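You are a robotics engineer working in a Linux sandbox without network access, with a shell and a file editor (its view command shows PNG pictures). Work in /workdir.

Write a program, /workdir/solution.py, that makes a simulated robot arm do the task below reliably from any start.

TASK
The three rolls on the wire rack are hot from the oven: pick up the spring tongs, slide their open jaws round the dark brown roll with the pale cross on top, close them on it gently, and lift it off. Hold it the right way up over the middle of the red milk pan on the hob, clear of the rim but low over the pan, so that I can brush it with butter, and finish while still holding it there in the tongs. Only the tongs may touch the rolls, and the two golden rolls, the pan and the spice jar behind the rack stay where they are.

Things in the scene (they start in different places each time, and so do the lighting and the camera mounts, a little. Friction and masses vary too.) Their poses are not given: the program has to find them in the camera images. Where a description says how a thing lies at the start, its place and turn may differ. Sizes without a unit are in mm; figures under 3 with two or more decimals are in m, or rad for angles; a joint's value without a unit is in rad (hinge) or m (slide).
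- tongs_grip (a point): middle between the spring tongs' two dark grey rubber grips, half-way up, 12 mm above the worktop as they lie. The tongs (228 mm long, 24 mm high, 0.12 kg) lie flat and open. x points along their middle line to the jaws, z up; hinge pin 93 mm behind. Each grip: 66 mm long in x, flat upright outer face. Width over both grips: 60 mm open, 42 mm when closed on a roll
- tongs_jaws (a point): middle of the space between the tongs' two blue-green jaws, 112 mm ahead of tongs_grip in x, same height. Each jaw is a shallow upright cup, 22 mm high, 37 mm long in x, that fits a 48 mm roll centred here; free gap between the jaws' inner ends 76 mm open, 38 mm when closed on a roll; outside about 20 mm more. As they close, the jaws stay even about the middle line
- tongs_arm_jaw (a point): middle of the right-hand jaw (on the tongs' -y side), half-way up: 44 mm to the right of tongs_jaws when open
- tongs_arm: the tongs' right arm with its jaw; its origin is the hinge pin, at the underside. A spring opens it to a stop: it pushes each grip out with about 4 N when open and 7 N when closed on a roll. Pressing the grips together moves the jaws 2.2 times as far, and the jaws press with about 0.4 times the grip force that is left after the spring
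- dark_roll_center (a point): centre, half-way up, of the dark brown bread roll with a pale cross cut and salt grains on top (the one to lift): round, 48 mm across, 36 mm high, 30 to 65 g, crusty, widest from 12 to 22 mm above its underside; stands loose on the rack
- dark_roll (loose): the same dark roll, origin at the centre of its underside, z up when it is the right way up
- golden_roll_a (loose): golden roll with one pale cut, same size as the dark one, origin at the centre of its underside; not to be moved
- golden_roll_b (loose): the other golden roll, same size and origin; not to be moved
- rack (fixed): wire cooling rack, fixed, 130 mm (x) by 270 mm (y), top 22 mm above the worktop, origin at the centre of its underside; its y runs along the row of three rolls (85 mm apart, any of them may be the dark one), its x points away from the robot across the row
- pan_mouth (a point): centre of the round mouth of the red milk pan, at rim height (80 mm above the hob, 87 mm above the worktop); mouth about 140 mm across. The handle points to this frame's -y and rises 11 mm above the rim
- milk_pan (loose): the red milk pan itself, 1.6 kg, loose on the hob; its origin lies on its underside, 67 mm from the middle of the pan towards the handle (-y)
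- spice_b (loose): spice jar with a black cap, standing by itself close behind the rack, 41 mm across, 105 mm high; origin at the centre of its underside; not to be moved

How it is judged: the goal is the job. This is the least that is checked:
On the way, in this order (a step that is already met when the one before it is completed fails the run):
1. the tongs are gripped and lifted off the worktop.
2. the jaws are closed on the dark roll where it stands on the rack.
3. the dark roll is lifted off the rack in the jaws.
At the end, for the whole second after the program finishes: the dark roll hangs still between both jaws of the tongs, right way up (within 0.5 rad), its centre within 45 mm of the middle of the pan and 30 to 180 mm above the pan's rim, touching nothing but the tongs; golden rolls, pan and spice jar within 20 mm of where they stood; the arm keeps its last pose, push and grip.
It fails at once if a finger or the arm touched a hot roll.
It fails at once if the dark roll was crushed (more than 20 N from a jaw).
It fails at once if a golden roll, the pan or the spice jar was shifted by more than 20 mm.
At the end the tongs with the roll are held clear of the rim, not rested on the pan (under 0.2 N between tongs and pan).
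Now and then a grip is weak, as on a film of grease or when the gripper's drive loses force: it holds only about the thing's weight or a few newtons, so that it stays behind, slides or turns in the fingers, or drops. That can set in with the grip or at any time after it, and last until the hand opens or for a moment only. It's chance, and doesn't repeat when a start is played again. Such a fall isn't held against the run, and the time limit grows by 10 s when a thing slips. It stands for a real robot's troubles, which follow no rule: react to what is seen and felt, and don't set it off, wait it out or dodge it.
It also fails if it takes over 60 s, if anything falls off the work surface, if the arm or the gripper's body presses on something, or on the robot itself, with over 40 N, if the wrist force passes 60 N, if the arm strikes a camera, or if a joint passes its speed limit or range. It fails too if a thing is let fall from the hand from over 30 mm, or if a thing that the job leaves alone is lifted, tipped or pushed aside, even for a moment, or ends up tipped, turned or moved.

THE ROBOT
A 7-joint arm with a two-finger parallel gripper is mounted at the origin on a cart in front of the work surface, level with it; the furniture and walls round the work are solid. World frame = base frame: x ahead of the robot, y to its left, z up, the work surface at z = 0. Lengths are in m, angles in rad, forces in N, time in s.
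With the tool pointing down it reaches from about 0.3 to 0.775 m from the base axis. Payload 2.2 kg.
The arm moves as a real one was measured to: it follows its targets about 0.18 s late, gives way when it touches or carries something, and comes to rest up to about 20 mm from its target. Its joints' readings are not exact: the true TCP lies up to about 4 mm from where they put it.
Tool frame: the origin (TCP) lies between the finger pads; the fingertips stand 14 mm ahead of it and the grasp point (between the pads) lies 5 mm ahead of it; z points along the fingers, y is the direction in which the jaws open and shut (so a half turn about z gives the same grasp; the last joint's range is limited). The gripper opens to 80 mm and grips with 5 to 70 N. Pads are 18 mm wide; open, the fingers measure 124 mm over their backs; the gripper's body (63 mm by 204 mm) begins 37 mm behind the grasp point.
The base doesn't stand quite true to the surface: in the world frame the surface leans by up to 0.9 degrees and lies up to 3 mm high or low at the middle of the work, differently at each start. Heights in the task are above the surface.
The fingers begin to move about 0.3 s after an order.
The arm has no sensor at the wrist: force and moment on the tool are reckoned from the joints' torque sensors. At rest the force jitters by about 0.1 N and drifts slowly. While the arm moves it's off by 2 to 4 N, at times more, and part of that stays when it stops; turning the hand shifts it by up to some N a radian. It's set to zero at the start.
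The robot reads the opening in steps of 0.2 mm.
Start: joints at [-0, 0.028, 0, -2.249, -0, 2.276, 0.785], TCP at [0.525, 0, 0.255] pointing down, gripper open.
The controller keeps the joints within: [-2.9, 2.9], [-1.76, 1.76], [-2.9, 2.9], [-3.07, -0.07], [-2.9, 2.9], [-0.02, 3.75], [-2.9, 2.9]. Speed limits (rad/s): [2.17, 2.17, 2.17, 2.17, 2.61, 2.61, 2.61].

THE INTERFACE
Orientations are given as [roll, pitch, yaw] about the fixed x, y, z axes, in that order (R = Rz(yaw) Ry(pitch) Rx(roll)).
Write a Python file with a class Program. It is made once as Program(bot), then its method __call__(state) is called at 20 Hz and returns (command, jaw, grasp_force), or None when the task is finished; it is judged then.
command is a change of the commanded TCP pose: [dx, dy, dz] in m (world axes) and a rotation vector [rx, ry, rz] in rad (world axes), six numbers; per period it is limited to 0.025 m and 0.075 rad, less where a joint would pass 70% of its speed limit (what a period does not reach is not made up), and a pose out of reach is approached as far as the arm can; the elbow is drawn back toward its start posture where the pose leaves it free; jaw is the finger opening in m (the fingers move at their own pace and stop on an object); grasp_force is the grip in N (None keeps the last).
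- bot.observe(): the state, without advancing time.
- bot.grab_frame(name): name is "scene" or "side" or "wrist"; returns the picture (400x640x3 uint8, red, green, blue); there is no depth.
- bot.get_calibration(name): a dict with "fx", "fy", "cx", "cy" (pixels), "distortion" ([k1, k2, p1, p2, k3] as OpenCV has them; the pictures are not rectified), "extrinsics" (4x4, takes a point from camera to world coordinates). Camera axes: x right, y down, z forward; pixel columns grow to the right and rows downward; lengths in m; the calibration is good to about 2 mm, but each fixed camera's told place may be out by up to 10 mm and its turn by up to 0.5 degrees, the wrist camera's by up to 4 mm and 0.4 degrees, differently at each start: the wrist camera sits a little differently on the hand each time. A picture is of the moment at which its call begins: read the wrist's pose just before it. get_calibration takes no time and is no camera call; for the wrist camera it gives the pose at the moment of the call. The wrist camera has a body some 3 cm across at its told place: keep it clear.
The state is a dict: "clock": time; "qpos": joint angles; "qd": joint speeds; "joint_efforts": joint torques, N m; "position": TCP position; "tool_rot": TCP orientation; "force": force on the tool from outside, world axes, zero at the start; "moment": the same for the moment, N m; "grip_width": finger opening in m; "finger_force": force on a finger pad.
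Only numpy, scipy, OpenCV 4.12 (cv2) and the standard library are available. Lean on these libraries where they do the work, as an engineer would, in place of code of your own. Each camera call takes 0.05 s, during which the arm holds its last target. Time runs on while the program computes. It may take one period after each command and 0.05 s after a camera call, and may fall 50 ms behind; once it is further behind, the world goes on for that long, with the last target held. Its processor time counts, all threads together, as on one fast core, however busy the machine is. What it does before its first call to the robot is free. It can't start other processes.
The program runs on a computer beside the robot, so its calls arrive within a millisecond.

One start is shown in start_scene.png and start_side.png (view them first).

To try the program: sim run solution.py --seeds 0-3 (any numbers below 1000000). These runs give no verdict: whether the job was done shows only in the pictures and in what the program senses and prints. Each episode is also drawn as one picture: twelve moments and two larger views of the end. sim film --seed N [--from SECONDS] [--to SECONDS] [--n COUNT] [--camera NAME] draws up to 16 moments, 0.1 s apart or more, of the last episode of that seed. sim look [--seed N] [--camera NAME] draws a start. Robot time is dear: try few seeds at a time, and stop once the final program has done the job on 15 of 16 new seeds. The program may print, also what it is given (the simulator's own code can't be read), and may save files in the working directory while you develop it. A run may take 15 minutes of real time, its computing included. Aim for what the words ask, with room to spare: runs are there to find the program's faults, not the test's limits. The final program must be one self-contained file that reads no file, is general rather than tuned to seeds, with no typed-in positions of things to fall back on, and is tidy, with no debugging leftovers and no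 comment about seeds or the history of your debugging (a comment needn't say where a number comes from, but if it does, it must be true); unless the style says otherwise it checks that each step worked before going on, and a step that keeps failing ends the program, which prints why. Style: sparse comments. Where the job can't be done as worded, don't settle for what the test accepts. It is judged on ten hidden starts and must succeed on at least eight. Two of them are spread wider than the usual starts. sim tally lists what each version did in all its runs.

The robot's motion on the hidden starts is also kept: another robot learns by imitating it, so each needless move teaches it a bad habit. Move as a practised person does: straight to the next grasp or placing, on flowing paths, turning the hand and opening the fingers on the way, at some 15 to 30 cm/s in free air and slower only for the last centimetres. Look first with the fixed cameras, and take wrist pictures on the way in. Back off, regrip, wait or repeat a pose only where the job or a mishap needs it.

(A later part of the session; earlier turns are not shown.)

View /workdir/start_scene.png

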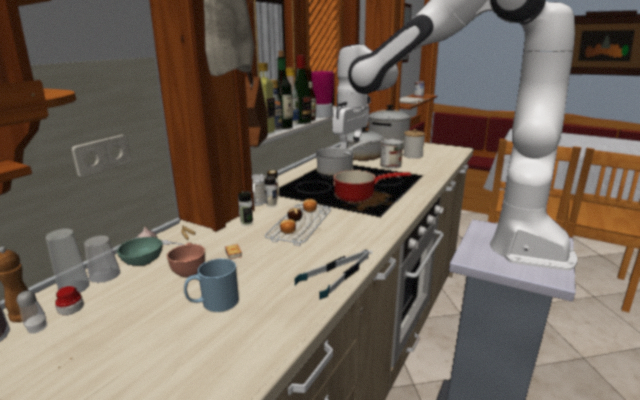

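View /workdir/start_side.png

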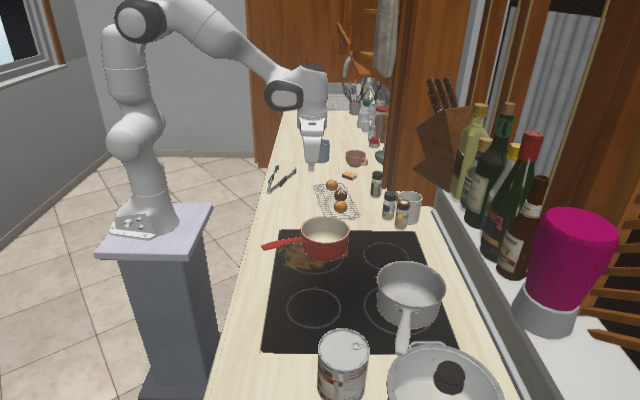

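```bash
cd /workdir/dev; sed -i 's/far = np.linalg.norm((end - self.arm.pose)\[:2\]) > 0.02/far = bool(np.linalg.norm((end - self.arm.pose)[:2]) > 0.02)/' part2.py; sh mk.sh; wc -l ../solution.py; python3 -c "
import cv2,numpy as np
cv2.imwrite('z.png',np.hstack([cv2.imread('/workdir/pics/film_%s.png'%n) for n in ('77_5','78_7')]))"; sh emu.sh tilt 1.0 7;  sh emu.sh tilt 0.2 4
```

View /workdir/dev/z.png

```text
991 ../solution.py
seed 7: ran (31.91 s, 0.11 s of it while the program computed)
  peaks : {'wrist_N': 3.8, 'joint_speed': 0.42}
    At 9.6 s the tongs shifted in the fingers: starting again from the tongs.
    Holding the dark roll over the pan.
    r28348343 flip 0 {'tongs': 7, 'dark': 4, 'golden a': 8, 'golden b': 7, 'pan': 3} err [ -0.   -1.9   2.1  -2.1  22.7  -4.8 -39.9   2.6   4.1   0.3   0.6   2.7   8.8]
seed 7 drawn, picture: /workdir/pics/film_79_7.png
seed 4: ran (29.47 s, 0.12 s of it while the program computed)
  peaks : {'wrist_N': 2.88, 'joint_speed': 0.55}
    At 9.0 s the tongs shifted in the fingers: starting again from the tongs.
    Holding the dark roll over the pan.
    r28420561 flip 3 {'tongs': 5, 'dark': 3, 'golden a': 4, 'golden b': 4, 'pan': 1} err [ -0.4  -2.9   1.2  -1.8  22.6  -5.3 -40.6   0.    4.8   0.3   2.2  -7.2   1.8]
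seed 4 drawn, picture: /workdir/pics/film_80_4.png
```

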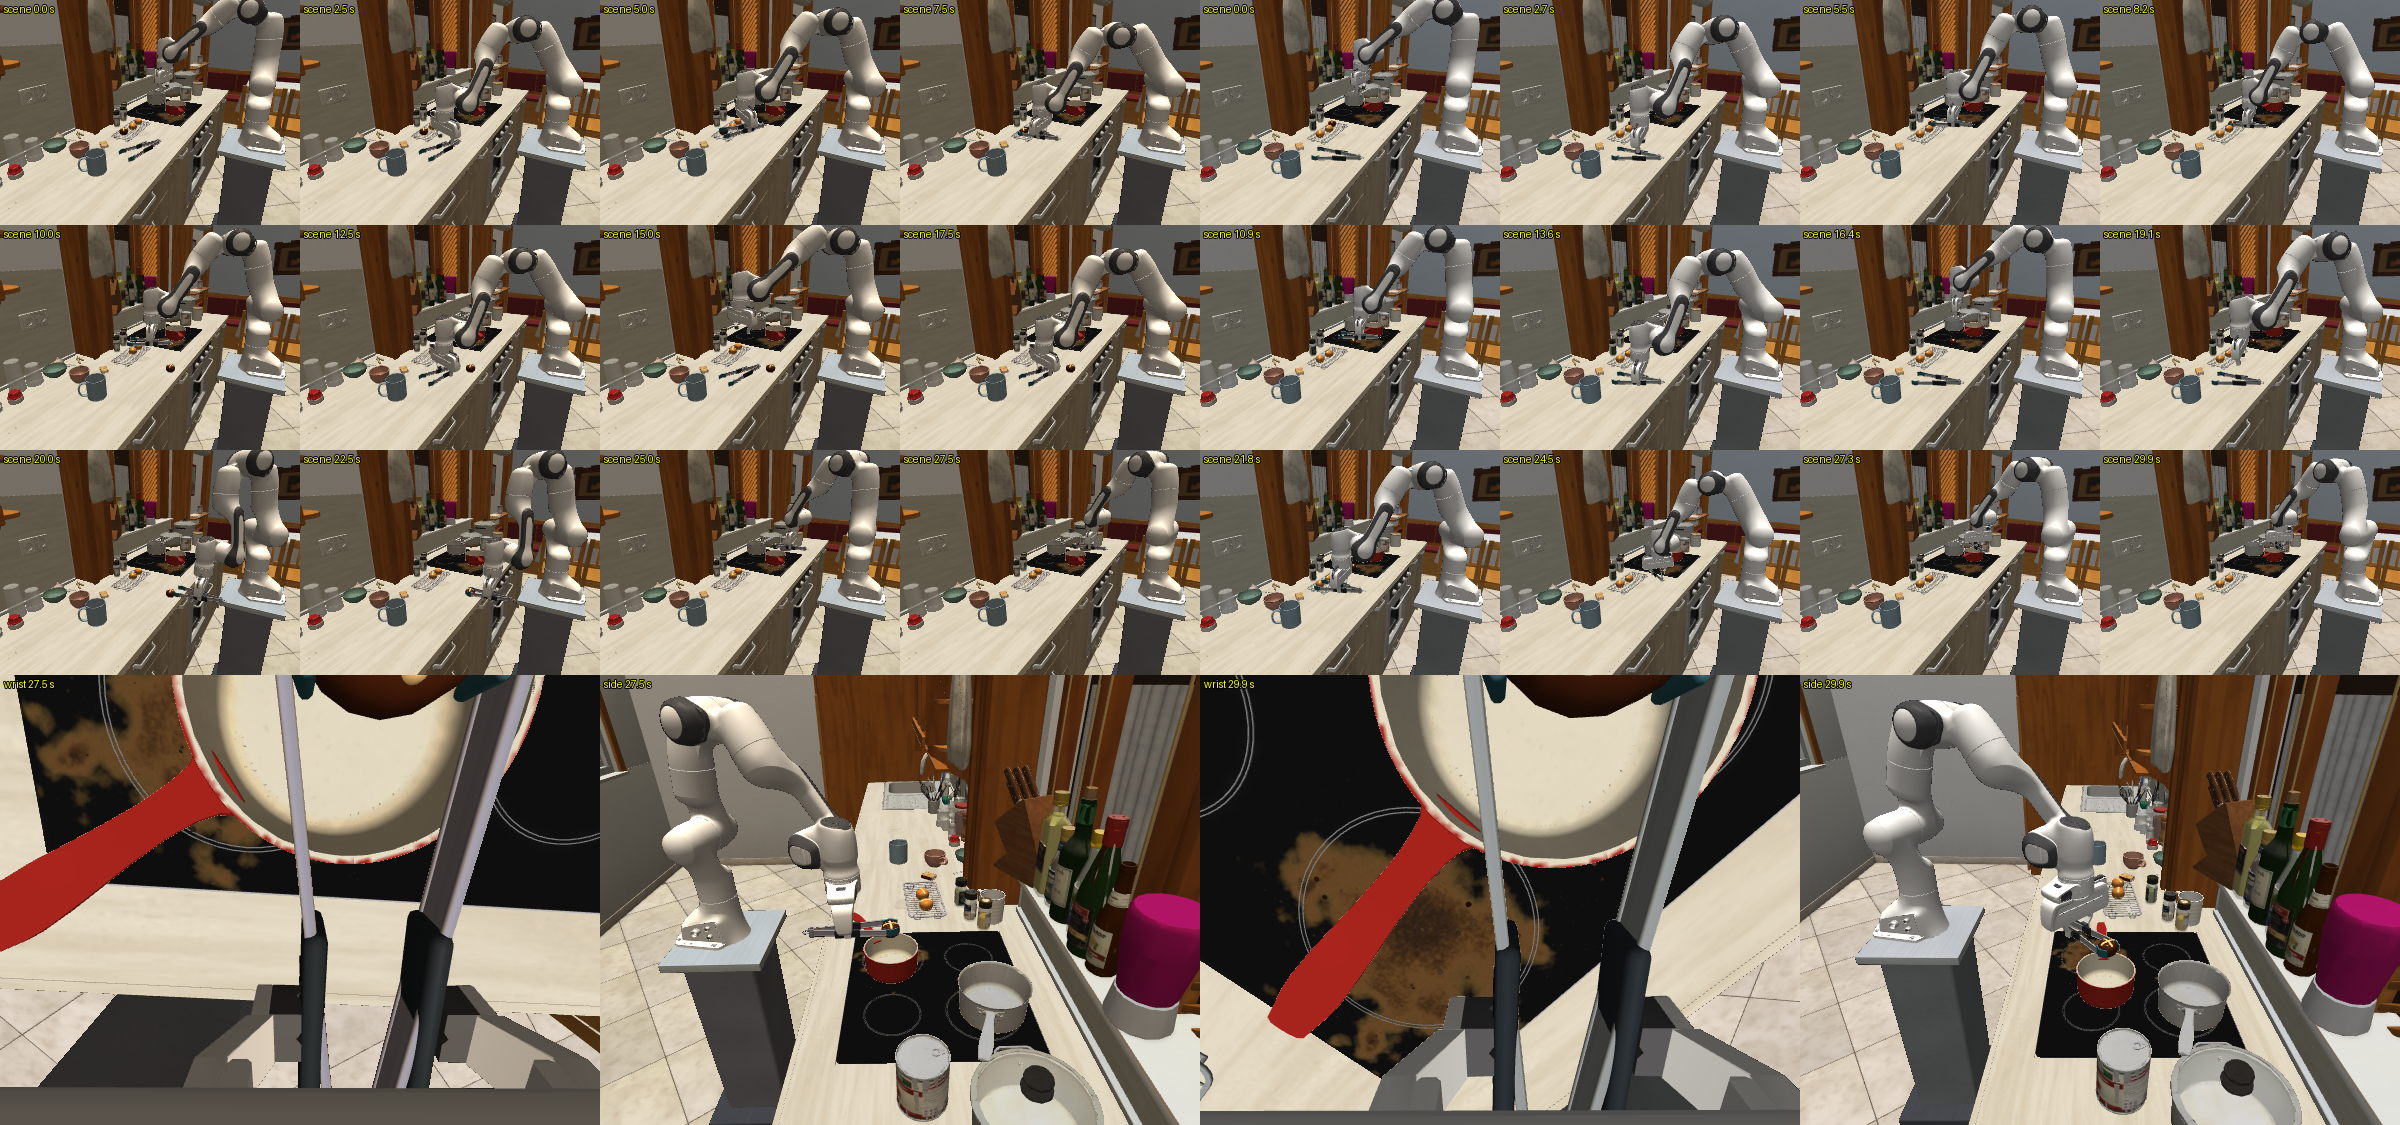

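```bash
cd /workdir/dev; python3 - <<'E'
s=open('part2.py').read()
def rep(a,b):
    global s
    assert a in s,a
    s=s.replace(a,b)
rep('''        if self.has_roll and self.roll_in_jaws() and self.has_tongs():
            yield from self.put_roll_back()
        elif self.has_roll:
            self.roll_lost_at = self.jaws_now()
        self.has_roll = False
''','''        yield from self.wait(0.3, lambda: self.miss() < 0.005)
        if self.has_roll and self.roll_in_jaws() and self.has_tongs():
            yield from self.put_roll_back()
        if self.has_roll or (self.held is not None and np.linalg.norm(self.jaws_now() - self.world["dark"]) < 0.07):
            self.roll_lost_at = self.jaws_now()
        self.has_roll = False
''')
rep('''        self.roll_lost_at = self.world["dark"]
        while self.arm.jaw''','''        while self.arm.jaw''')
rep('''            if not self.roll_in_jaws():
                self.roll_lost_at = self.jaws_now()
                return True
            if self.due_to_look():
                self.see_held(self.wrist_view())
''','''            if self.due_to_look():
                self.see_held(self.wrist_view())
            return not self.roll_in_jaws()
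''')
rep('self.state["finger_force"] > 1.0','self.state["finger_force"] > 0.25')
rep('''        things = [(*self.world[name][:2], ROLL_R, self.world[name][2] + ROLL_MID) for name in GOLDEN]
''','''        things = [(*self.world[name][:2], ROLL_R if self.world.looks[name] else 0.01, self.world[name][2] + ROLL_MID)
                  for name in GOLDEN]
''')
rep('if room < 0:','if room < -0.002:')
rep('FRICTION = 0.8 * np.array([0.006, 0.023, 0.003, 0.02, 0.016, 0.027, 0.02])  # rad by which a moving joint trails','FRICTION = 1e-3 * np.array([4.8, 18.4, 2.4, 16.0, 12.8, 21.6, 16.0])')
rep('        self.jaw, self.force = OPEN, GRIP_FORCE','        self.jaw = OPEN')
rep('self.jaw, self.force','self.jaw, GRIP_FORCE')
open('part2.py','w').write(s)
s=open('part1.py').read()
rep('(0.07, 0.03)','(0.085, 0.035)')
rep('''def wrap(angle):
    return (angle + np.pi) % (2 * np.pi) - np.pi


''','')
open('part1.py','w').write(s)
E
sh mk.sh; awk 'length>120{print FNR": "length}' ../solution.py; cat ../solution.py | head -c 29000
```

```bash
sleep 2; cd /workdir; tail -c +29001 solution.py
```

```text
72: 122
316: 121
906: 123
"""Picks up the spring tongs, takes the dark roll with them and holds it low over the milk pan."""
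from collections import deque
from itertools import combinations

import cv2
import numpy as np
from scipy.interpolate import BSpline
from scipy.linalg import block_diag
from scipy.spatial.transform import Rotation

cv2.setNumThreads(1)

UP = np.array([0.0, 0.0, 1.0])
PERIOD = 0.05
RACK_TOP, ROLL_R, ROLL_MID, ROLL_PITCH, TONGS_MID = 0.022, 0.024, 0.018, 0.085, 0.012
PAN_R, PAN_FOOT, PAN_RIM, HANDLE_TOP = 0.073, 0.007, 0.087, 0.098
HINGE_BACK, JAWS_AHEAD, GRASP_AHEAD = 0.093, 0.112, 0.005


def rot(vec):
    return cv2.Rodrigues(np.array(vec, float))[0]


def turn(angles):
    """A turn about the vertical by angles[2], then a tilt about the world's x and y."""
    return rot([angles[0], angles[1], 0.0]) @ rot(UP * angles[2])


def heading(yaw):
    return np.array([np.cos(yaw), np.sin(yaw), 0.0])


def ring(radius, z, n=20):
    a = np.arange(n) * 2 * np.pi / n
    return np.c_[radius * np.cos(a), radius * np.sin(a), np.full(n, z)]


def plate(a, b, thick, height):
    a, b = np.array(a), np.array(b)
    n = (b - a)[::-1] * [-1, 1] * thick / 2 / np.linalg.norm(b - a)
    return np.array([[*(p + s * n), z * height / 2] for p in (a, b) for s in (-1, 1) for z in (-1, 1)])


# Shapes as convex parts, in mm, fitted to wrist pictures. An arm is: strip, grip, two jaw plates.
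ARM = 1e-3 * np.array([plate((0, 4.6), (188.0, 43.6), 3.2, 18.2), plate((58.9, 23.3), (123.2, 28.8), 6.5, 19.7),
                       plate((183.2, 37.0), (201.6, 46.6), 3.4, 20.1), plate((201.6, 46.6), (221.2, 40.3), 3.4, 20.1)])
HINGE = 1e-3 * np.vstack([ring(8.4, z, 12) for z in (-11.3, 11.3)])
ROLL = 1e-3 * np.vstack([ring(r, z - 18) for r, z in
                         ((15, 0), (21.4, 5), (23.8, 12), (23.8, 22), (20.8, 29), (14, 34), (6, 36))])
FINGERTIPS = [1e-3 * np.array(p) for p in (
    [[6.5, -14.9, 14], [6.2, 0.2, 14], [1.0, 2.2, 5], [-8.3, 0.6, -4], [-8.5, -7.2, -4], [8.9, -13.8, -4]],
    [[6.0, 0.0, 14], [6.8, 16.0, 14], [10.2, 12.7, -4], [-8.2, 6.8, -4], [-7.7, -0.9, -4], [-1.7, -4.9, 5],
     [5.4, -6.2, 5]])]
FINGER_STEM = 1e-3 * np.array([[x, y, z] for x in (-12, 12) for y, z in ((7, -4), (17, -4), (12, -40), (30, -40))])


def tongs_parts(pose, closing=0.0):
    arm = ARM @ rot(-UP * closing).T
    R = turn(pose[3:6])
    return [(part - [HINGE_BACK, 0, 0]) @ R.T + pose[:3] for part in (*arm, *(arm * [1, -1, 1]), HINGE)]


def roll_parts(centre):
    return [ROLL + centre]


class View:
    """A picture and the camera that took it."""

    def __init__(self, image, cal):
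        self.image = image
        self.f, self.c, self.k1 = np.array([cal["fx"], cal["fy"]]), np.array([cal["cx"], cal["cy"]]), cal["distortion"][0]
        self.R, self.eye = cal["extrinsics"][:3, :3], cal["extrinsics"][:3, 3]
        self.hidden = np.zeros(image.shape[:2], np.uint8)
        self._colours = None

    def project(self, points):
        p = (points - self.eye) @ self.R
        xy = p[..., :2] / np.maximum(p[..., 2:], 0.01)
        r2 = np.minimum((xy * xy).sum(-1, keepdims=True), 3.0)
        return xy * (1 + self.k1 * r2) * self.f + self.c

    def cover(self, mask, part):
        hull = cv2.convexHull(np.round(self.project(part) * 8).astype(np.int32))
        cv2.fillConvexPoly(mask, hull, 1, shift=3)

    def sees(self, points):
        uv = self.project(points).reshape(1, -1, 2).astype(np.float32)
        blind = cv2.remap(self.hidden, uv, None, cv2.INTER_NEAREST, borderValue=1)
        return 1 - blind.mean()

    def channel(self, *weights):
        return cv2.transform(self.image.astype(np.float32), np.float32(weights).reshape(-1, 3))

    def plan(self, grid):
        """The picture laid on a grid of world points, divided by the worktop's colour, and where it is valid."""
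        uv = self.project(grid).astype(np.float32)
        valid = cv2.remap(self.hidden, uv, None, cv2.INTER_NEAREST, borderValue=1) == 0
        rgb = cv2.remap(self.image, uv, None, cv2.INTER_LINEAR) / self.worktop
        rgb[~valid] = 1.0
        return rgb, valid

    @property
    def worktop(self):
        if self._colours is None:
            uv = self.project(make_grid(WORK_MIDDLE, (0.25, 0.45), 0.0, 0.015)).astype(np.float32)
            valid = cv2.remap(self.hidden, uv, None, cv2.INTER_NEAREST, borderValue=1) == 0
            px = cv2.remap(self.image, uv, None, cv2.INTER_NEAREST)[valid] if valid.sum() > 20 else self.image[::9, ::9]
            px = px.reshape(-1, 3)[np.argsort(px.reshape(-1, 3).sum(1))]
            self._colours = np.maximum(px[int(0.6 * len(px)):int(0.9 * len(px))].mean(0), 1).astype(np.float32)
        return self._colours


class WristView(View):
    def __init__(self, image, cal, state, mount):
        super().__init__(image, cal)
        self.tcp, self.q, self.width = state["position"], state["qpos"], state["grip_width"]
        self.tool = Rotation.from_euler("xyz", state["tool_rot"]).as_matrix()
        self.eye = self.eye + self.tool @ mount

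    def fingers(self, shapes):
        return [self.tcp + (part + [0, side * self.width / 2, 0]) @ self.tool.T for side, part in zip((-1, 1), shapes)]

    def hide_hand(self):
        for part in self.fingers(FINGERTIPS) + self.fingers([FINGER_STEM * [1, -1, 1], FINGER_STEM]):
            self.cover(self.hidden, part)
        self.cover(self.hidden, self.tcp + 1e-3 * np.array(
            [[x, y, -29] for x in (-30, 19) for y in (-100, 100)]) @ self.tool.T)
        self.hidden = cv2.dilate(self.hidden, np.ones((7, 7), np.uint8))
        return self


# ---------------------------------------------------------------- silhouette fitting

def outline(view, parts, step=5.0):
    """Samples on the visible silhouette: vertex pairs, blend between them, pixel, outward normal."""
    uv = view.project(np.vstack(parts))
    cover = view.hidden.copy()
    first, ends = 0, []
    for part in parts:
        hull = first + cv2.convexHull(uv[first:first + len(part)].astype(np.float32), returnPoints=False)[:, 0]
        cv2.fillConvexPoly(cover, np.round(uv[hull] * 8).astype(np.int32), 1, shift=3)
        ends.append(np.c_[hull, np.roll(hull, -1)])
        first += len(part)
    ends = np.vstack(ends)
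    along = uv[ends[:, 1]] - uv[ends[:, 0]]
    length = np.linalg.norm(along, axis=1) + 1e-9
    count = np.clip(np.round(length / step), 1, 60).astype(int)
    edge = np.repeat(np.arange(len(ends)), count)
    t = ((np.arange(len(edge)) - (np.cumsum(count) - count)[edge] + 0.5) / count[edge])[:, None]
    px = uv[ends[edge, 0]] + t * along[edge]
    normal = along[edge, ::-1] * [1, -1] / length[edge, None]
    out = np.round(px + 2.5 * normal).astype(int)
    ok = (out > 3).all(1) & (out < np.array(cover.shape[::-1]) - 4).all(1) & (length[edge] > 1.5)
    ok[ok] = cover[out[ok, 1], out[ok, 0]] == 0
    return ends[edge[ok]], t[ok], px[ok], normal[ok]


def fit(view, channel, model, start, sigma, reaches):
    """Moves a model's silhouette onto edges where the channel rises outward (with several channels: changes).
    Returns the parameters, their covariance and the share of the silhouette that found its edge."""
    p, prior = np.array(start, float), np.diag(np.array(sigma, float) ** -2)
    for reach in reaches:
        parts = model(p)
        ends, t, px, normal = outline(view, parts)
        if len(px) < 12:
            return p, np.linalg.inv(prior), 0.0
        s = np.arange(-reach - 1, reach + 1.1, 0.5)
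        line = cv2.remap(channel, np.float32(px[:, None] + s[:, None] * normal[:, None]), None, cv2.INTER_LINEAR,
                         borderMode=cv2.BORDER_REPLICATE)
        rise, s = line[:, 4:] - line[:, :-4], s[2:-2]
        if rise.ndim == 3:
            rise = np.linalg.norm(rise, axis=2)
        best = np.argmax(rise * np.exp(-0.5 * (s / reach) ** 2), 1)
        peak = rise[np.arange(len(px)), best]
        near = np.maximum(rise - 0.5 * peak[:, None], 0) * (abs(s - s[best, None]) < 2.6)
        miss, found = (near * s).sum(1) / (near.sum(1) + 1e-9), peak > 5
        uv = view.project(np.array([np.vstack(model(p + d)) for d in 1e-4 * np.eye(len(p))]))
        d = (uv - view.project(np.vstack(parts))) / 1e-4
        J = ((d[:, ends[:, 0]] * (1 - t) + d[:, ends[:, 1]] * t) * normal).sum(-1).T
        step = np.zeros(len(p))
        for scale in (0.6 * reach, 0.3 * reach, 0.25 * reach):
            w = found / (1 + ((miss - J @ step) / max(scale, 1.0)) ** 2) ** 2 / 6.0
            info = J.T * w @ J + prior
            step = np.linalg.solve(info, J.T @ (w * miss) + prior @ (start - p))
        p += step
    return p, np.linalg.inv(info), np.mean(found & (abs(miss - J @ step) < 1.5))


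def find_mount(view):
    """How far the wrist camera sits from its told place, from the fingertips in its picture."""
    shift, _, quality = fit(view, view.channel(0.33, 0.33, 0.33), lambda p: view.fingers([f - p for f in FINGERTIPS]),
                            np.zeros(3), [0.004] * 3, (16, 12, 8, 4, 2))
    return shift if quality > 0.5 else np.zeros(3)


# ---------------------------------------------------------------- coarse search

WORK_MIDDLE, WORK_HALF = (0.54, 0.05), (0.27, 0.55)  # the worktop within the arm's reach
CELL = 0.006


def make_grid(centre, half, z, cell=CELL):
    x, y = (c + cell * np.arange(-round(h / cell), round(h / cell) + 1) for c, h in zip(centre, half))
    return np.stack(np.broadcast_arrays(x[:, None], y[None, :], z), -1)


def disc(radius):
    n = 2 * round(radius / CELL) + 1
    return cv2.getStructuringElement(cv2.MORPH_ELLIPSE, (n, n))


def mean_in(image, radius):
    return cv2.filter2D(image, -1, disc(radius) / np.float32(disc(radius).sum()))


def ramp(x, low, high):
    return np.clip((x - low) / (high - low), 0, 1).astype(np.float32)


def peak_of(score):
    return np.unravel_index(np.argmax(score), score.shape)


def footprint(parts, sight, size):
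    """The parts' outline on the grid's plane, as seen along the line of sight."""
    shape = np.zeros((2 * size + 1,) * 2, np.uint8)
    for part in parts:
        flat = part[:, :2] - part[:, 2:] * sight[:2] / sight[2]
        cv2.fillConvexPoly(shape, cv2.convexHull(np.int32((flat[:, ::-1] / CELL + size) * 8)), 1, shift=3)
    return shape


def tongs_scores(view, grid, yaws):
    rgb, _ = view.plan(grid)
    light = np.minimum(rgb.mean(-1), 1.0)
    thin = cv2.morphologyEx(light, cv2.MORPH_BLACKHAT, disc(0.03))
    dark = ramp(thin, 0.08, 0.5) * (1 - ramp(rgb[..., 0] - rgb[..., 2], 0.03, 0.1)) - 0.5 * (1 - light - thin)
    scores = []
    for yaw in yaws:
        shape = footprint(tongs_parts(np.array([0, 0, 0, 0, 0, yaw])), grid.mean((0, 1)) - view.eye, 28)
        around = np.float32(cv2.dilate(shape, disc(0.02)) - cv2.dilate(shape, disc(0.006)))
        kernel = shape / np.float32(shape.sum()) - around / around.sum()
        scores.append(cv2.matchTemplate(np.pad(dark, 28), kernel, cv2.TM_CCORR))
    return np.array(scores)


def search_tongs(views, centre, half, yaws):
    """Best place and yaw for the tongs' outline, and its score. The views need agree only roughly."""
    grid = make_grid(centre, half, TONGS_MID)
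    scores = [tongs_scores(view, grid, yaws) for view in views]
    total = sum(np.array([cv2.dilate(s, np.ones((5, 5))) for s in score]) + 0.1 * score for score in scores)
    k, i, j = peak_of(total)
    return np.r_[grid[i, j], 0, 0, yaws[k]], total[k, i, j] / len(views)


def tints(view, grid):
    """Red level, warmth, and a hue that glare leaves alone: 0 for red, about 1 for orange."""
    rgb, valid = view.plan(grid)
    r, g, b = rgb.transpose(2, 0, 1)
    return r, r - g, (g - b) / (abs(r - g) + 0.01), valid


def roll_scores(view, grid):
    """How much each place looks like the dark roll and like a golden one, and how much of it is in view."""
    r, warm, hue, valid = tints(view, grid)
    golden = ramp(warm, 0.04, 0.1) * ramp(hue, 0.45, 0.7)
    dark = ramp(warm / (r + 0.05), 0.05, 0.15) * ramp(-hue, -0.7, -0.45) * ramp(-r, -0.7, -0.5)
    crowded = 1.5 * np.maximum(mean_in(dark + golden, 0.06) - 0.4, 0)
    dark, golden = mean_in(dark, 0.02), mean_in(golden, 0.02)
    return np.minimum(2 * dark, dark + golden) - crowded, golden - dark - crowded, mean_in(np.float32(valid), 0.03)


def search_rolls(views):
    """The dark roll and the two golden ones, as the best three that stand in a row, and the score."""
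    grid = make_grid(WORK_MIDDLE, WORK_HALF, RACK_TOP + ROLL_MID)
    scores = np.array([roll_scores(view, grid) for view in views])
    weight = scores[:, 2] ** 2
    dark, golden = (np.exp((np.log([cv2.GaussianBlur(cv2.dilate(s, disc(0.012)).clip(0), (0, 0), 1.5) + 0.08
                                    for s in scores[:, kind]]) * weight).sum(0) / np.maximum(weight.sum(0), 1))
                    * (weight.sum(0) > 1) for kind in (0, 1))
    peaks = []
    for _ in range(6):
        i, j = peak_of(golden)
        peaks.append((golden[i, j], grid[i, j]))
        cv2.circle(golden, (int(j), int(i)), round(0.06 / CELL), 0, -1)
    rows = []
    for (score_a, a), (score_b, b) in combinations(peaks, 2):
        apart = abs(b - a)
        step = np.array([0, np.copysign(ROLL_PITCH, (b - a)[1]), 0])
        for slot, steps in ((a - step, 1), (b + step, 1), ((a + b) / 2, 2)):
            near = dark * (abs(grid - slot)[..., :2] < (0.085, 0.035)).all(-1)
            misfit = max(abs(apart[1] - steps * ROLL_PITCH) - 0.02, 0) + max(apart[0] - 0.03 - 0.035 * steps, 0)
            rows.append((score_a + score_b + near.max() - 20 * misfit, [grid[peak_of(near)], a, b]))
    score, rolls = max(rows, key=lambda row: row[0])
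    return rolls, score / 3


def redness(view, grid):
    _, warm, hue, _ = tints(view, grid)
    return ramp(warm, 0.06, 0.2) * ramp(-hue, -0.45, -0.25)


def search_pan(views):
    """Centre of the pan's mouth, the handle's direction, and the match's score."""
    middle = (PAN_FOOT + PAN_RIM) / 2
    grid = make_grid(WORK_MIDDLE, np.add(WORK_HALF, (0.08, 0.2)), middle)
    rim, foot = ring(PAN_R, PAN_RIM - middle, 32), ring(PAN_R - 0.006, PAN_FOOT + 0.005 - middle, 32)
    reds = [redness(view, grid) for view in views]
    rough = grid[peak_of(mean_in(sum(reds), 0.11))]
    across, along, scores = 0.3 * np.outer(UP, UP), 0.3 * middle * UP, []
    for view, red in zip(views, reds):
        whole = footprint([np.vstack([rim, foot])], rough - view.eye, 40)
        wall = whole > footprint([rim], rough - view.eye, 40)
        kernel = np.float32((2.0 * wall - cv2.dilate(whole, disc(0.03))) / wall.sum())
        score = cv2.matchTemplate(np.pad(red, 40), kernel, cv2.TM_CCORR) * (np.linalg.norm(grid - rough, axis=-1) < 0.13)
        ray = grid[peak_of(score)] - view.eye
        normal = np.eye(3) - np.outer(ray, ray) / (ray @ ray)
        across, along = across + normal, along + normal @ view.eye
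        scores.append(score.max())
    centre = np.r_[np.linalg.solve(across, along)[:2], PAN_RIM]
    yaws = np.arange(0, 2 * np.pi, 0.07)
    spokes = centre + np.array([np.outer(np.linspace(0.11, 0.2, 12), heading(yaw)) for yaw in yaws])
    seen = [cv2.blur(redness(view, spokes).mean(1), (1, 3)).ravel() for view in views]
    return centre, yaws[np.argmax(np.prod(np.array(seen) + 0.2, 0))], min(scores)


# ---------------------------------------------------------------- close looks with the wrist camera

WARMTH = (1.3, 0.2, -1.2)  # the worktop is warmer than steel, rubber and jaws


def measure_tongs(view, guess, rough):
    if rough:
        found, score = search_tongs([view], guess[:2], (0.17, 0.17), guess[5] + 0.09 * np.arange(-2, 3))
        if score < 0.2 or np.linalg.norm((found - guess)[:2]) > 0.07:
            return None
        guess = found
    pose, cov, quality = fit(view, view.channel(*WARMTH), tongs_parts, guess, [0.012] * 3 + [0.04, 0.04, 0.08],
                             (14, 9, 5, 3) if rough else (9, 5, 3))
    return (pose, cov) if quality > 0.55 else None


def measure_roll(view, guess, dark, radius):
    """Fits the roll that stands within the radius of the guess."""
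    if radius > 0.01:
        grid = make_grid(guess[:2], (radius + 0.05,) * 2, guess[2])
        score = roll_scores(view, grid)[0 if dark else 1] * (np.linalg.norm(grid - guess, axis=-1) < radius)
        if score.max() < 0.45:
            return None
        guess = grid[peak_of(cv2.GaussianBlur(score, (0, 0), 1.5))]
    if view.sees(ROLL + guess) < 0.7:
        return None
    for weights in ((0, 0, 1), (-2, 0, 2)):  # darker than the worktop, or warmer than the hob
        centre, cov, quality = fit(view, view.channel(*weights), roll_parts, guess, [0.012] * 3,
                                   (12, 7, 4, 2) if radius > 0.01 else (7, 4, 2))
        if quality > 0.7:
            return centre, cov
    return None


def search_fallen_roll(view):
    grid = make_grid(view.tcp[:2], (0.3, 0.3), RACK_TOP / 2 + ROLL_MID)
    score = cv2.GaussianBlur(roll_scores(view, grid)[0], (0, 0), 1.0)
    for _ in range(8):
        i, j = peak_of(score)
        measured = measure_roll(view, grid[i, j], True, 0.015) if score[i, j] > 0.3 else None
        if measured is not None:
            return measured
        cv2.circle(score, (int(j), int(i)), 5, 0, -1)
    return None


def shows_cross(view, centre):
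    r, _, hue, _ = tints(view, make_grid(centre[:2], (0.012, 0.012), centre[2] + 0.015, 0.001))
    return np.mean((r > 2 * np.percentile(r, 20)) & (hue > 0.6)) > 0.15


def measure_pan(view, guess):
    mouth = ring(PAN_R, 0, 48)
    if view.sees(mouth + guess) < 0.2:
        return None
    centre, cov, quality = fit(view, view.channel(0, -1, 0), lambda p: [mouth + p], guess, [0.02, 0.02, 0.004],
                               (28, 18, 10, 5, 3))
    return (centre, cov) if quality > 0.5 else None


def measure_held(view, frame, guess):
    """The tongs' pose in the hand's frame and how far they are closed; None if they are not seen there."""
    def model(p):
        return [view.tcp + part @ frame.T for part in tongs_parts(p, p[6])]

    channels = view.channel((0.2, 0.2, 0.2), (1.3, 0, -1.3))
    best = (0.0, None)
    for pitch in (0.0, 0.12, -0.12, 0.25, -0.25, 0.4, -0.4, 0.6, -0.6):
        start = np.r_[guess[:4], guess[4] + pitch, guess[5], closing_at(view.width, guess[0])]
        held, _, quality = fit(view, channels, model, start, [0.003, 0.001, 0.002, 0.01, 0.08, 0.02, 0.003], (12, 6, 3))
        best = max(best, (quality, held), key=lambda b: b[0])
        if quality > 0.65:
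            break
    return best[1] if best[0] > 0.5 else None


def closing_at(width, ahead):
    """The arms' angle from open. The pads bear with their front edges, or their rear ones once past parallel."""
    s = HINGE_BACK - ahead + np.array([-0.008, 0.008])
    return max(((0.0214 + 0.0865 * s - width / 2) / s).max(), 0.0)


# ---------------------------------------------------------------- what is known of the world

LINKS = ((0, 0.333, 0), (0, 0, -1), (0, 0.316, 1), (0.0825, 0, 1), (-0.0825, 0.384, -1), (0, 0, 1), (0.088, 0, 1))


def jacobian(q, point):
    R, origin, columns = np.eye(3), np.zeros(3), []
    for (a, d, twist), angle in zip(LINKS, q):
        origin = origin + a * R[:, 0]
        R = R @ rot([twist * np.pi / 2, 0, 0]) @ rot(UP * angle)
        origin = origin + d * R[:, 2]
        columns.append((origin, R[:, 2]))
    origins, axes = np.array(columns).transpose(1, 0, 2)
    return np.c_[np.cross(axes, point - origins), axes].T


class Survey:
    """Kalman filter over the joints' reading errors, the wrist camera's turn, the worktop's plane and the things."""
    JOINTS, CAMERA, PLANE = slice(0, 7), slice(7, 10), slice(10, 13)

    def __init__(self):
        self.x = 1e-3 * np.array([0, -3, 2, -2, 21, -7, -43, 2, 5, 0, 0, 0, 0])  # this arm's usual errors
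        self.P = np.diag(1e-3 * np.array([2, 3, 3, 3, 6, 5, 12, 4, 4, 4, 4, 9, 9])) ** 2
        self.slots, self.looks = {}, {}

    def __getitem__(self, name):
        return self.x[self.slots[name]].copy()

    def put(self, name, pose, height, slack=0.001):
        """Enters a roughly known thing that stands at a given height over the worktop."""
        n, k = len(self.x), len(pose)
        self.slots[name], self.looks[name] = slice(n, n + k), 0
        self.x = np.r_[self.x, pose]
        self.P = block_diag(self.P, np.diag([0.02, 0.02, 0.05, 0.2, 0.2, 0.15][:k]) ** 2)
        H = np.zeros((3, n + k))
        H[:, self.PLANE] = -np.array([[1, *(pose[:2] - WORK_MIDDLE)], [0, 0, 1], [0, -1, 0]])
        rows = 3 if k == 6 else 1
        H[:rows, n + 2:n + 2 + rows] = np.eye(rows)
        noise = np.diag([slack, 4 * slack, 4 * slack][:rows]) ** 2
        self.update(H[:rows], np.array([height, 0, 0])[:rows], noise)

    def update(self, H, value, noise):
        gain = np.linalg.solve(H @ self.P @ H.T + noise, H @ self.P).T
        self.x = self.x + gain @ (value - H @ self.x)
        self.P = self.P - gain @ H @ self.P
        self.P = (self.P + self.P.T) / 2

    def sighting(self, view, name):
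        """The matrix that gives the pose at which the thing appears in this view."""
        pose = self[name]
        H = np.zeros((6, len(self.x)))
        H[:, self.JOINTS] = -jacobian(view.q, pose[:3])
        H[:, self.CAMERA] = -np.c_[np.cross(view.tool.T, pose[:3] - view.tcp), view.tool.T].T
        H = H[:len(pose)]
        H[:, self.slots[name]] = np.eye(len(pose))
        return H

    def expected(self, view, name):
        return self.sighting(view, name) @ self.x

    def observe(self, view, name, measured):
        if measured is None:
            return
        pose, cov = measured
        ray = pose[:3] - view.eye
        noise = np.diag([0.0003 + 0.003 * np.linalg.norm(ray)] * 3 + [0.01, 0.01, 0.004]) ** 2
        noise[:3, :3] += np.outer(ray, ray) * 0.008 ** 2
        self.update(self.sighting(view, name), pose, cov + noise[:len(pose), :len(pose)])
        self.looks[name] += 1


# ---------------------------------------------------------------- motion

DOWN = np.diag([1.0, -1.0, -1.0])
SPEED, ACCEL, TURN_RADIUS = 0.26, 0.6, 0.25  # turning counts as travel at this radius


def turn_between(a, b):
    return cv2.Rodrigues(b @ a.T)[0].ravel()


def wrist_fits(position, yaw):
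    return abs(np.pi / 4 + np.arctan2(position[1], position[0]) - yaw) < 2.65


class Path:
    """A spline through poses (x, y, z, tilt x, tilt y, yaw), timed to ease out of its start and into its end."""

    def __init__(self, points, anchored, creep):
        points = np.array(points)
        n, degree = len(points), min(2, len(points) - 1)
        knots = np.r_[[0] * degree, np.linspace(0, 1, n - degree + 1), [1] * degree]
        share = np.arange(n) >= n - anchored
        self.samples = BSpline(knots, np.c_[points, share], degree)(np.linspace(0, 1, 200))
        d = np.diff(self.samples, axis=0)
        wrist = 0.75 * abs(d[:, 5] - np.diff(np.arctan2(self.samples[:, 1], self.samples[:, 0])))
        spin = np.maximum(np.linalg.norm(d[:, 3:6], axis=1), wrist)
        ds = np.maximum(np.linalg.norm(d[:, :3], axis=1), TURN_RADIUS * spin) + 1e-7
        s = np.r_[0, np.cumsum(ds)]
        left = s[-1] - s
        bend = np.linalg.norm(np.gradient(np.gradient(self.samples[:, :3], s, axis=0), s, axis=0), axis=1)
        v = np.min([np.sqrt(2 * ACCEL * s), np.sqrt(2 * ACCEL * left), creep + 2.0 * left,
                    np.sqrt(ACCEL / (bend + 1e-6))], 0).clip(0, SPEED)
        for order in (1, -1):
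            w, gaps = v[::order], ds[::order]
            for i in range(len(gaps)):
                w[i + 1] = min(w[i + 1], np.sqrt(w[i] ** 2 + 2 * ACCEL * gaps[i]))
        self.times = np.r_[0, np.cumsum(2 * ds / (v[1:] + v[:-1]))]
        self.duration = self.times[-1]

    def at(self, t, shift=0.0):
        row = np.array([np.interp(t, self.times, column) for column in self.samples.T])
        return row[:6] + row[6] * shift


class Arm:
    """Follows a wanted pose: leads the joints through their friction and feeds back the error that is left."""
    FRICTION = 1e-3 * np.array([4.8, 18.4, 2.4, 16.0, 12.8, 21.6, 16.0])
    DELAY, EASE = 0.095, 0.12

    def __init__(self, state):
        self.pose = np.r_[state["position"], 0, 0, state["tool_rot"][2]]
        self.due, self.clock = self.pose, state["clock"]
        self.sent = (self.pose[:3], turn(self.pose[3:]))
        self.history = deque([(self.clock, self.pose)], maxlen=8)
        self.bias, self.error, self.lead = np.zeros(6), np.zeros(6), np.zeros(7)
        self.jaw = OPEN

    def command(self, state, now, reading_error):
        times, poses = zip(*self.history)
        delayed = np.array([np.interp(state["clock"] - self.DELAY, times, column) for column in np.array(poses).T])
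        self.due = delayed + (self.due - delayed) * np.exp((self.clock - state["clock"]) / self.EASE)
        self.clock = state["clock"]
        self.history.append((now + PERIOD, self.pose))

        J = jacobian(state["qpos"], state["position"])
        tool = Rotation.from_euler("xyz", state["tool_rot"]).as_matrix()
        self.error = np.r_[self.due[:3] - state["position"], turn_between(tool @ DOWN, turn(self.due[3:]))]
        self.error -= J @ reading_error
        limit = np.repeat([0.03, 0.25], 3)
        error = np.clip(self.error, -0.4 * limit, 0.4 * limit)
        self.bias = np.clip(self.bias + 0.08 * error, -limit, limit)
        joints = np.linalg.pinv(J, 0.02) @ (self.pose - poses[-1])
        self.lead = np.clip(self.lead + 1.6 * joints, -self.FRICTION, self.FRICTION)
        offset = self.bias + 0.45 * error + J @ self.lead

        move = self.pose[:3] + offset[:3] - self.sent[0]
        spin = turn_between(self.sent[1], rot(offset[3:]) @ turn(self.pose[3:]))
        move *= min(1, 0.022 / (np.linalg.norm(move) + 1e-9))
        spin *= min(1, 0.07 / (np.linalg.norm(spin) + 1e-9))
        self.sent = (self.sent[0] + move, rot(spin) @ self.sent[1])
        return np.r_[move, spin], self.jaw, GRIP_FORCE


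# ---------------------------------------------------------------- the job

OPEN, HOLD_WIDTH, ROLL_WIDTH, SHUT_WIDTH, GRIP_FORCE = 0.08, 0.057, 0.042, 0.033, 24.0
GRASP_SHIFT = -0.004  # along the tongs, so that the pads' front edges bear near the balance point
SLIDE = 0.06
OVER_RIM = 0.06
TRIES = 4
GOLDEN = ("golden a", "golden b")
BODY = np.array([[x, y, 0.032] for x in (-0.032, 0, 0.032) for y in np.linspace(-0.102, 0.102, 15)])


class Mishap(Exception):
    """A step did not work, but may be tried again."""


class Failure(Exception):
    """The job cannot go on."""


class Program:
    def __init__(self, bot):
        self.bot, self.world, self.steps = bot, Survey(), self.job()
        self.state = self.arm = self.mount = self.handle = self.lens = None
        self.held = self.held_at_first = self.rest = self.approach = self.roll_lost_at = self.rack = None
        self.has_roll = False
        self.flip, self.last_look, self.unseen = 0.0, 0.0, 0

    def __call__(self, state):
        self.state = state
        self.arm = self.arm or Arm(state)
        try:
            next(self.steps)
        except StopIteration:
            return None
        except Failure as failure:
            print(f"Giving up: {failure}")
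            return None
        return self.arm.command(self.state, self.bot.observe()["clock"], self.world.x[Survey.JOINTS])

    def job(self):
        self.look_round()
        for tries_left in reversed(range(TRIES)):
            try:
                yield from self.fetch_tongs()
                yield from self.take_roll()
                yield from self.hold_over_pan()
                print("Holding the dark roll over the pan.")
                return
            except Mishap as mishap:
                if not tries_left:
                    raise Failure(f"{mishap}, on the last of {TRIES} tries")
                print(f"At {self.state['clock']:.1f} s {mishap}: starting again from the tongs.")
            yield from self.recover()

    # ---- looking

    def fixed_views(self):
        return [View(self.bot.grab_frame(name), self.bot.get_calibration(name)) for name in ("scene", "side")]

    def wrist_view(self):
        self.state, cal = self.bot.observe(), self.bot.get_calibration("wrist")
        image = self.bot.grab_frame("wrist")
        if self.mount is None:
            self.mount = find_mount(WristView(image, cal, self.state, np.zeros(3)))
        self.last_look = self.state["clock"]
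        return WristView(image, cal, self.state, self.mount).hide_hand()

    def look_round(self):
        views, self.lens = self.fixed_views(), self.wrist_view()
        self.find_tongs(views, 0.001)
        rolls, score = search_rolls(views + [self.lens])
        if score < 0.5:
            raise Failure("the three rolls were not found")
        for name, centre in zip(("dark",) + GOLDEN, rolls):
            self.world.put(name, centre, RACK_TOP + ROLL_MID)
        self.rack = rolls
        centre, self.handle, score = search_pan(views)
        if score < 0.2:
            raise Failure("the red pan was not found")
```

```text
     self.world.put("pan", centre, PAN_RIM, 0.004)
        self.see_tongs(self.lens)
        self.see_rolls(self.lens)
        self.see_pan(self.lens)
        self.state = self.bot.observe()
        self.last_look = self.state["clock"] + 0.2

    def find_tongs(self, views, slack):
        pose, score = search_tongs(views, WORK_MIDDLE, WORK_HALF, np.arange(36) * np.pi / 18)
        if score < 0.25:
            raise Failure("the tongs were not found")
        self.world.put("tongs", pose, TONGS_MID, slack)

    def see_tongs(self, view):
        guess, rough = self.world.expected(view, "tongs"), self.world.looks["tongs"] == 0
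        if view.sees(np.vstack(tongs_parts(guess)[:8])) > (0.7 if rough else 0.3):
            self.world.observe(view, "tongs", measure_tongs(view, guess, rough))

    def see_rolls(self, view):
        for name in ("dark",) + GOLDEN:
            guess = self.world.expected(view, name)
            if view.sees(ROLL + guess) > 0.5:
                radius = 0.0 if self.world.looks[name] else 0.045
                self.world.observe(view, name, measure_roll(view, guess, name == "dark", radius))

    def see_pan(self, view):
        guess = self.world.expected(view, "pan")
        measured = measure_pan(view, guess)
        if measured is not None and np.linalg.norm(measured[0] - guess) < 0.04:
            self.world.observe(view, "pan", measured)

    def see_held(self, view):
        """Updates the tongs' pose in the hand, and masks them in the view."""
        frame = view.tool @ DOWN @ rot(UP * self.flip)
        held = measure_held(view, frame, self.held)
        self.unseen = self.unseen + 1 if held is None else 0
        if held is not None:
            self.held = held
        for part in tongs_parts(self.held, self.held[6]):
            view.cover(view.hidden, view.tcp + part @ frame.T)
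        view.hidden = cv2.dilate(view.hidden, np.ones((7, 7), np.uint8))

    def due_to_look(self, gap=0.37):
        return self.state["clock"] - self.last_look > gap

    def would_see(self, pose, centre):
        """Whether a roll there is wholly in the wrist picture when the hand has this pose."""
        tool = turn(pose[3:]) @ DOWN
        return self.lens.sees(self.lens.tcp + (1.2 * ROLL + centre - pose[:3]) @ tool @ self.lens.tool.T) > 0.99

    # ---- moving

    def travel(self, points, goal=None, anchored=0, watch=None, creep=0.05, exact=False):
        """Follows a spline from the present pose. Its last points move with goal(), as looks improve it.
        An exact move slows over its last centimetres for as long as the hand is off the line."""
        path = Path([self.arm.pose, *points], anchored, creep)
        line = (points[-1] - points[-2])[:3] if exact else UP
        began, t, shift = self.state["clock"], 0.0, np.zeros(6)
        while t < path.duration or (goal and t < path.duration + 0.4 and abs(goal() - self.arm.pose)[:3].max() > 0.001):
            if watch and watch():
                return
            dt = min(self.bot.observe()["clock"] + PERIOD - began - t, 1.2 * PERIOD)
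            if exact and np.linalg.norm((points[-1] + shift - self.arm.pose)[:3]) < 0.045:
                off = np.linalg.norm(np.cross(self.arm.error[:3], line)) / np.linalg.norm(line)
                held_back = dt * np.clip((off - 0.003) / 0.004, 0, 0.8)
                began, dt = began + held_back, dt - held_back
            t += dt
            if goal:
                shift += 0.25 * (goal() - points[-1] - shift)
            self.arm.pose = path.at(t, shift)
            yield

    def wait(self, seconds, until):
        end = self.state["clock"] + seconds
        while self.state["clock"] < end and not until():
            yield

    def miss(self):
        """How far the hand still is from where it is wanted."""
        return np.linalg.norm((self.arm.pose - self.arm.due + self.arm.error)[:3])

    def raised(self, height):
        return np.r_[self.arm.pose[:2], max(height, self.arm.pose[2]), self.arm.pose[3:]]

    def glance(self, points):
        """Tilts the hand at the first point by the least that shows the dark roll on the way."""
        roll, options = self.world["dark"], []
        bearing = np.arctan2(*(roll - points[0][:3])[1::-1])
        for tilt in np.arange(0, 0.65, 0.09):
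            tried = [points[0] + np.r_[0, 0, 0, tilt * heading(bearing - np.pi / 2)], *points[1:]]
            path = Path([self.arm.pose, *tried], 0, 0.05)
            seen = sum(self.would_see(path.at(t), roll) for t in np.arange(0.1, path.duration - 0.8, 0.1))
            options.append((seen, tried))
            if seen >= 4:
                break
        return max(options, key=lambda option: option[0])[1]

    # ---- planning

    def hand_pose(self, jaws, yaw):
        """The hand's pose that puts the jaws at this place, with the tongs level and pointing along yaw."""
        yaw = yaw - self.held[5]
        angles = np.r_[-(rot(UP * yaw) @ [*self.held[3:5], 0])[:2], yaw]
        return np.r_[jaws - turn(angles) @ self.jaws_in_hand(self.held), angles + UP * self.flip]

    @staticmethod
    def jaws_in_hand(held):
        return held[:3] + JAWS_AHEAD * turn(held[3:6])[:, 0]

    def grasp_pose(self, turns):
        """On the grips; a little higher and leaning away where the gripper's body would come near a roll."""
        tongs, margin = self.world["tongs"], 0.009
        tcp = tongs[:3] + GRASP_SHIFT * heading(tongs[5]) + UP * (GRASP_AHEAD + 0.0025)
        rolls = (np.vstack([ROLL + self.world[name] for name in ("dark",) + GOLDEN]) - tcp) @ rot(UP * tongs[5])
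        beside = np.linalg.norm(np.maximum(abs(rolls[:, :2]) - BODY[:, :2].max(0), 0), axis=1)
        needed = (rolls[:, 2] - BODY[0, 2] + np.sqrt(np.maximum(margin ** 2 - beside ** 2, 0))) * (beside < margin)
        rise = np.clip(needed.max(), 0, 0.014)
        lean = np.sign(rolls[np.argmax(needed), 1]) * 0.65 * rise / BODY[:, 1].max()
        return np.r_[tcp + 0.35 * rise * UP, tongs[3:5] + lean * heading(tongs[5])[:2], tongs[5] + turns * np.pi]

    def choose_grasp(self):
        """Half turns of the hand for the least turning that the wrist allows, there and at the roll."""
        tongs, options = self.world["tongs"], []
        for turns in range(-3, 4):
            yaw, flip = tongs[5] + turns * np.pi, turns % 2 * np.pi
            if wrist_fits(tongs, yaw):
                options.append((abs(yaw - self.arm.pose[5]) + abs(yaw - flip) + 0.15 * flip, turns))
        return min(options)[1]

    def choose_approach(self):
        """The direction in which the tongs and the hand slide in with the most room."""
        roll, pan = self.world["dark"], self.world["pan"]
        things = [(*self.world[name][:2], ROLL_R if self.world.looks[name] else 0.01, self.world[name][2] + ROLL_MID)
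                  for name in GOLDEN]
        things += [(*pan[:2], PAN_R + 0.01, PAN_RIM)]
        things += [(*(pan + r * heading(self.handle))[:2], 0.025, HANDLE_TOP) for r in np.arange(0.08, 0.21, 0.02)]
        if roll[2] < self.world[GOLDEN[0]][2] - 0.008:
            things += [(*spot[:2], 0.07, RACK_TOP) for spot in self.rack]
        things = np.array(things)
        edge = [[x, side * y, -0.017] for side in (-1, 1)
                for x, y in [(0, 0.05)] + [(x, min(0.025 + 0.2 * x, 0.045)) for x in np.linspace(-0.09, 0.13, 23)]]
        shape = np.vstack([edge, BODY]) - self.jaws_in_hand(self.held)
        swept = np.vstack([shape - [back, 0, 0] for back in np.linspace(0, SLIDE, 4)])
        row = self.world[GOLDEN[0]] - self.world[GOLDEN[1]]
        across, options = 0.5 * np.arctan(-row[0] / row[1]), []
        for yaw in np.arange(-1.5, 1.51, 0.04):
            hand = self.hand_pose(roll, yaw)
            if wrist_fits(hand, hand[5]) and 0.33 < np.linalg.norm(hand[:2]) < 0.75:
                points = roll + swept @ rot(UP * yaw).T
                gap = np.linalg.norm(points[:, None, :2] - things[:, :2], axis=2) - things[:, 2]
                room = np.maximum(gap, points[:, 2:] - things[:, 3]).min()
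                if (points[:, 0] < roll[0] + 0.055).all():  # the jars stand behind
                    options.append((min(room, 0.013) - 0.012 * abs(yaw - across), room, yaw))
        _, room, yaw = max(options, default=(0, -1, 0))
        if room < -0.002:
            raise Failure("there is no room to slide the tongs round the dark roll")
        return yaw

    # ---- checks

    def feel_grip(self):
        width, force = self.state["grip_width"], self.state["finger_force"]
        if force < 1.0:
            raise Mishap("the tongs slipped out of the fingers")
        if not self.has_roll and width > HOLD_WIDTH + 0.002:
            raise Mishap("the grip on the tongs gave way")
        if self.has_roll and not self.roll_in_jaws():
            raise Mishap("the roll slipped out of the jaws")

    def roll_in_jaws(self):
        return abs(self.state["grip_width"] - ROLL_WIDTH) < 0.005

    def check_held(self, view):
        self.see_held(view)
        moved = self.held - self.held_at_first
        if self.unseen > 1 or abs(moved[4]) > 0.12 or np.linalg.norm(moved[:3]) > 0.008:
            raise Mishap("the tongs shifted in the fingers")

    def carrying(self, see):
        """A watch for moves with the tongs, which also lets `see` use the pictures."""
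        def watch():
            self.feel_grip()
            if self.due_to_look():
                view = self.wrist_view()
                self.check_held(view)
                see(view)
        return watch

    # ---- steps

    def fetch_tongs(self):
        turns = self.choose_grasp()
        self.flip = turns % 2 * np.pi
        grasp, start = self.grasp_pose(turns), self.arm.pose
        way = (start + grasp) / 2
        way[2] = max(start[2] - 0.02, 0.16)
        points = [way, grasp + np.r_[0.15 * UP, 0, 0, 0], grasp + np.r_[0.06 * UP, 0, 0, 0], grasp]
        if self.world.looks["dark"] == 0:
            points = self.glance(points)
        unloaded = deque(maxlen=10)

        def watch():
            height = self.state["position"][2] - self.grasp_pose(turns)[2]
            if height > 0.025:
                unloaded.append(self.state["force"][2])
                first_sight = not self.world.looks["dark"] and self.would_see(self.arm.due, self.world["dark"])
                if self.due_to_look(0.15 if first_sight else 0.37):
                    view = self.wrist_view()
                    self.see_tongs(view)
                    self.see_rolls(view)
            if height < 0.06 and not self.world.looks["tongs"]:
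                raise Mishap("the wrist camera did not find the tongs")
            if self.state["force"][2] - np.median(unloaded) > 8.0:
                self.arm.pose = self.arm.due + np.r_[(0.002 - self.arm.error[2]) * UP, 0, 0, 0]
                if height > 0.008:
                    raise Mishap("the hand met something above the tongs")
                return True

        yield from self.travel(points, lambda: self.grasp_pose(turns), 3, watch, creep=0.025, exact=True)
        yield from self.wait(0.8, lambda: self.miss() < 0.006)
        self.arm.jaw = HOLD_WIDTH
        yield from self.wait(1.2, lambda: self.state["grip_width"] < HOLD_WIDTH + 0.0008)
        self.rest = self.arm.pose
        self.held = np.r_[-GRASP_SHIFT, 0, self.world["tongs"][2] - self.rest[2], 0, 0, 0, 0]
        self.feel_grip()
        self.see_held(self.wrist_view())
        self.held_at_first = self.held
        if self.unseen:
            raise Mishap("the tongs are not seen in the hand")

    def at_roll(self):
        return self.hand_pose(self.world["dark"] + 0.002 * UP, self.approach)

    def take_roll(self):
        if not self.world.looks["dark"]:
            self.roll_lost_at = self.world["dark"]
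            raise Mishap("the wrist camera did not find the dark roll")
        self.approach = self.choose_approach()
        end = self.at_roll()
        behind = end + np.r_[-SLIDE * heading(self.approach) + 0.004 * UP, 0, 0, 0]
        height = 0.125 if abs(end[5] - self.arm.pose[5]) > 0.7 or end[1] < self.world["pan"][1] + 0.3 else 0.105
        points = [self.raised(height), np.r_[behind[:2], height, behind[3:]], behind, (behind + end) / 2, end]
        yield from self.travel(points, self.at_roll, 4, self.carrying(self.see_rolls), creep=0.03, exact=True)
        yield from self.wait(0.8, lambda: self.miss() < 0.006)
        while self.arm.jaw > SHUT_WIDTH:
            self.arm.jaw -= 0.0016
            yield
        yield from self.wait(0.8, lambda: self.state["finger_force"] > 0.8 * GRIP_FORCE)
        if not self.roll_in_jaws() or self.state["finger_force"] < 0.6 * GRIP_FORCE:
            raise Mishap("the jaws did not close firmly on the roll")
        self.has_roll = True

    def hold_over_pan(self):
        pan, yaw = self.world["pan"], self.approach
        while not wrist_fits(self.hand_pose(pan, yaw), yaw + self.flip + 0.05):
            yaw -= 0.05

        def goal():
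            return self.hand_pose(self.world["pan"] + OVER_RIM * UP, yaw)

        end = goal()
        above, watch = self.raised(end[2]), self.carrying(self.see_pan)
        yield from self.travel([above, above + 0.35 * (end - above), end], goal, 1, watch, creep=0.06)
        yield from self.wait(1.0, lambda: self.feel_grip() or (self.miss() < 0.005 and abs(self.state["qd"]).max() < 0.03))
        self.check_held(self.wrist_view())
        self.feel_grip()
        if self.miss() > 0.02:
            raise Failure("the arm cannot reach over the pan")

    # ---- after a mishap

    def recover(self):
        """Puts down what is still held and looks again, so that the job can start over with a fresh grip."""
        yield from self.wait(0.3, lambda: self.miss() < 0.005)
        if self.has_roll and self.roll_in_jaws() and self.has_tongs():
            yield from self.put_roll_back()
        if self.has_roll or (self.held is not None and np.linalg.norm(self.jaws_now() - self.world["dark"]) < 0.07):
            self.roll_lost_at = self.jaws_now()
        self.has_roll = False
        if self.has_tongs():
            yield from self.put_tongs_back()
        self.arm.jaw, self.held, self.unseen = OPEN, None, 0
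        yield from self.wait(1.0, lambda: self.state["grip_width"] > OPEN - 0.008)
        above = np.r_[self.raised(0.2)[:3], 0, 0, self.arm.pose[5]]
        if self.roll_lost_at is None:
            yield from self.travel([above], creep=0.15)
            yield from self.wait(0.5, lambda: self.miss() < 0.01)
            self.find_tongs(self.fixed_views() + [self.wrist_view()], 0.01)
        else:
            yield from self.find_lost_roll(above)
            self.find_tongs(self.fixed_views(), 0.01)
        self.state = self.bot.observe()

    def has_tongs(self):
        return self.held is not None and self.state["finger_force"] > 0.25

    def jaws_now(self):
        pose = self.arm.due
        return pose[:3] + turn(pose[3:] - UP * self.flip) @ self.jaws_in_hand(self.held)

    def put_roll_back(self):
        def watch():
            if self.due_to_look():
                self.see_held(self.wrist_view())
            return not self.roll_in_jaws()

        end = self.at_roll()
        far = bool(np.linalg.norm((end - self.arm.pose)[:2]) > 0.02)
        height = 0.15 + 0.1 * max(self.held[4], 0) if far else max(self.arm.pose[2], end[2] + 0.01)
        points = [self.raised(height)] * far + [np.r_[end[:2], height, end[3:]], end]
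        yield from self.travel(points, self.at_roll, 2, watch, creep=0.04)
        yield from self.wait(0.5, lambda: self.miss() < 0.003)

    def put_tongs_back(self):
        self.arm.jaw = HOLD_WIDTH
        yield from self.wait(0.8, lambda: self.state["grip_width"] > HOLD_WIDTH - 0.002)
        points = [self.rest + np.r_[0.002 * UP, 0, 0, 0]]
        if np.linalg.norm((self.rest - self.arm.pose)[[0, 1, 5]] * [1, 1, 0.13]) > 0.015:
            height = 0.125 + 0.12 * abs(np.sin(self.held[4]))
            points = [self.raised(height), np.r_[self.rest[:2], height, self.rest[3:]],
                      self.rest + np.r_[0.06 * UP, 0, 0, 0]] + points
        yield from self.travel(points, watch=lambda: not self.has_tongs(), creep=0.04)
        yield from self.wait(0.4, lambda: self.miss() < 0.003)

    def find_lost_roll(self, above):
        """Looks where it fell, then further on towards the pan."""
        onward = (self.world["pan"] - self.roll_lost_at)[:2]
        points = [above]
        for spot in (self.roll_lost_at[:2], self.roll_lost_at[:2] + 0.22 * onward / np.linalg.norm(onward)):
            spot = spot * np.clip(1 - 0.07 / np.linalg.norm(spot), 0, 0.6 / np.linalg.norm(spot))
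            yaw = np.arctan2(spot[1], spot[0]) + np.clip(above[5] - np.arctan2(spot[1], spot[0]), -1.7, 3.3)
            yield from self.travel(points + [np.r_[spot, 0.25, 0, 0, yaw]], creep=0.15)
            yield from self.wait(0.5, lambda: self.miss() < 0.01)
            view, points = self.wrist_view(), []
            measured = search_fallen_roll(view)
            if measured is not None:
                break
        else:
            raise Failure("the dark roll was lost and is not to be seen")
        if not shows_cross(view, measured[0]):
            raise Failure("the dark roll has fallen over")
        self.world.put("dark", measured[0], RACK_TOP / 2 + ROLL_MID, 0.02)
        self.world.observe(view, "dark", measured)
        self.roll_lost_at = None
```

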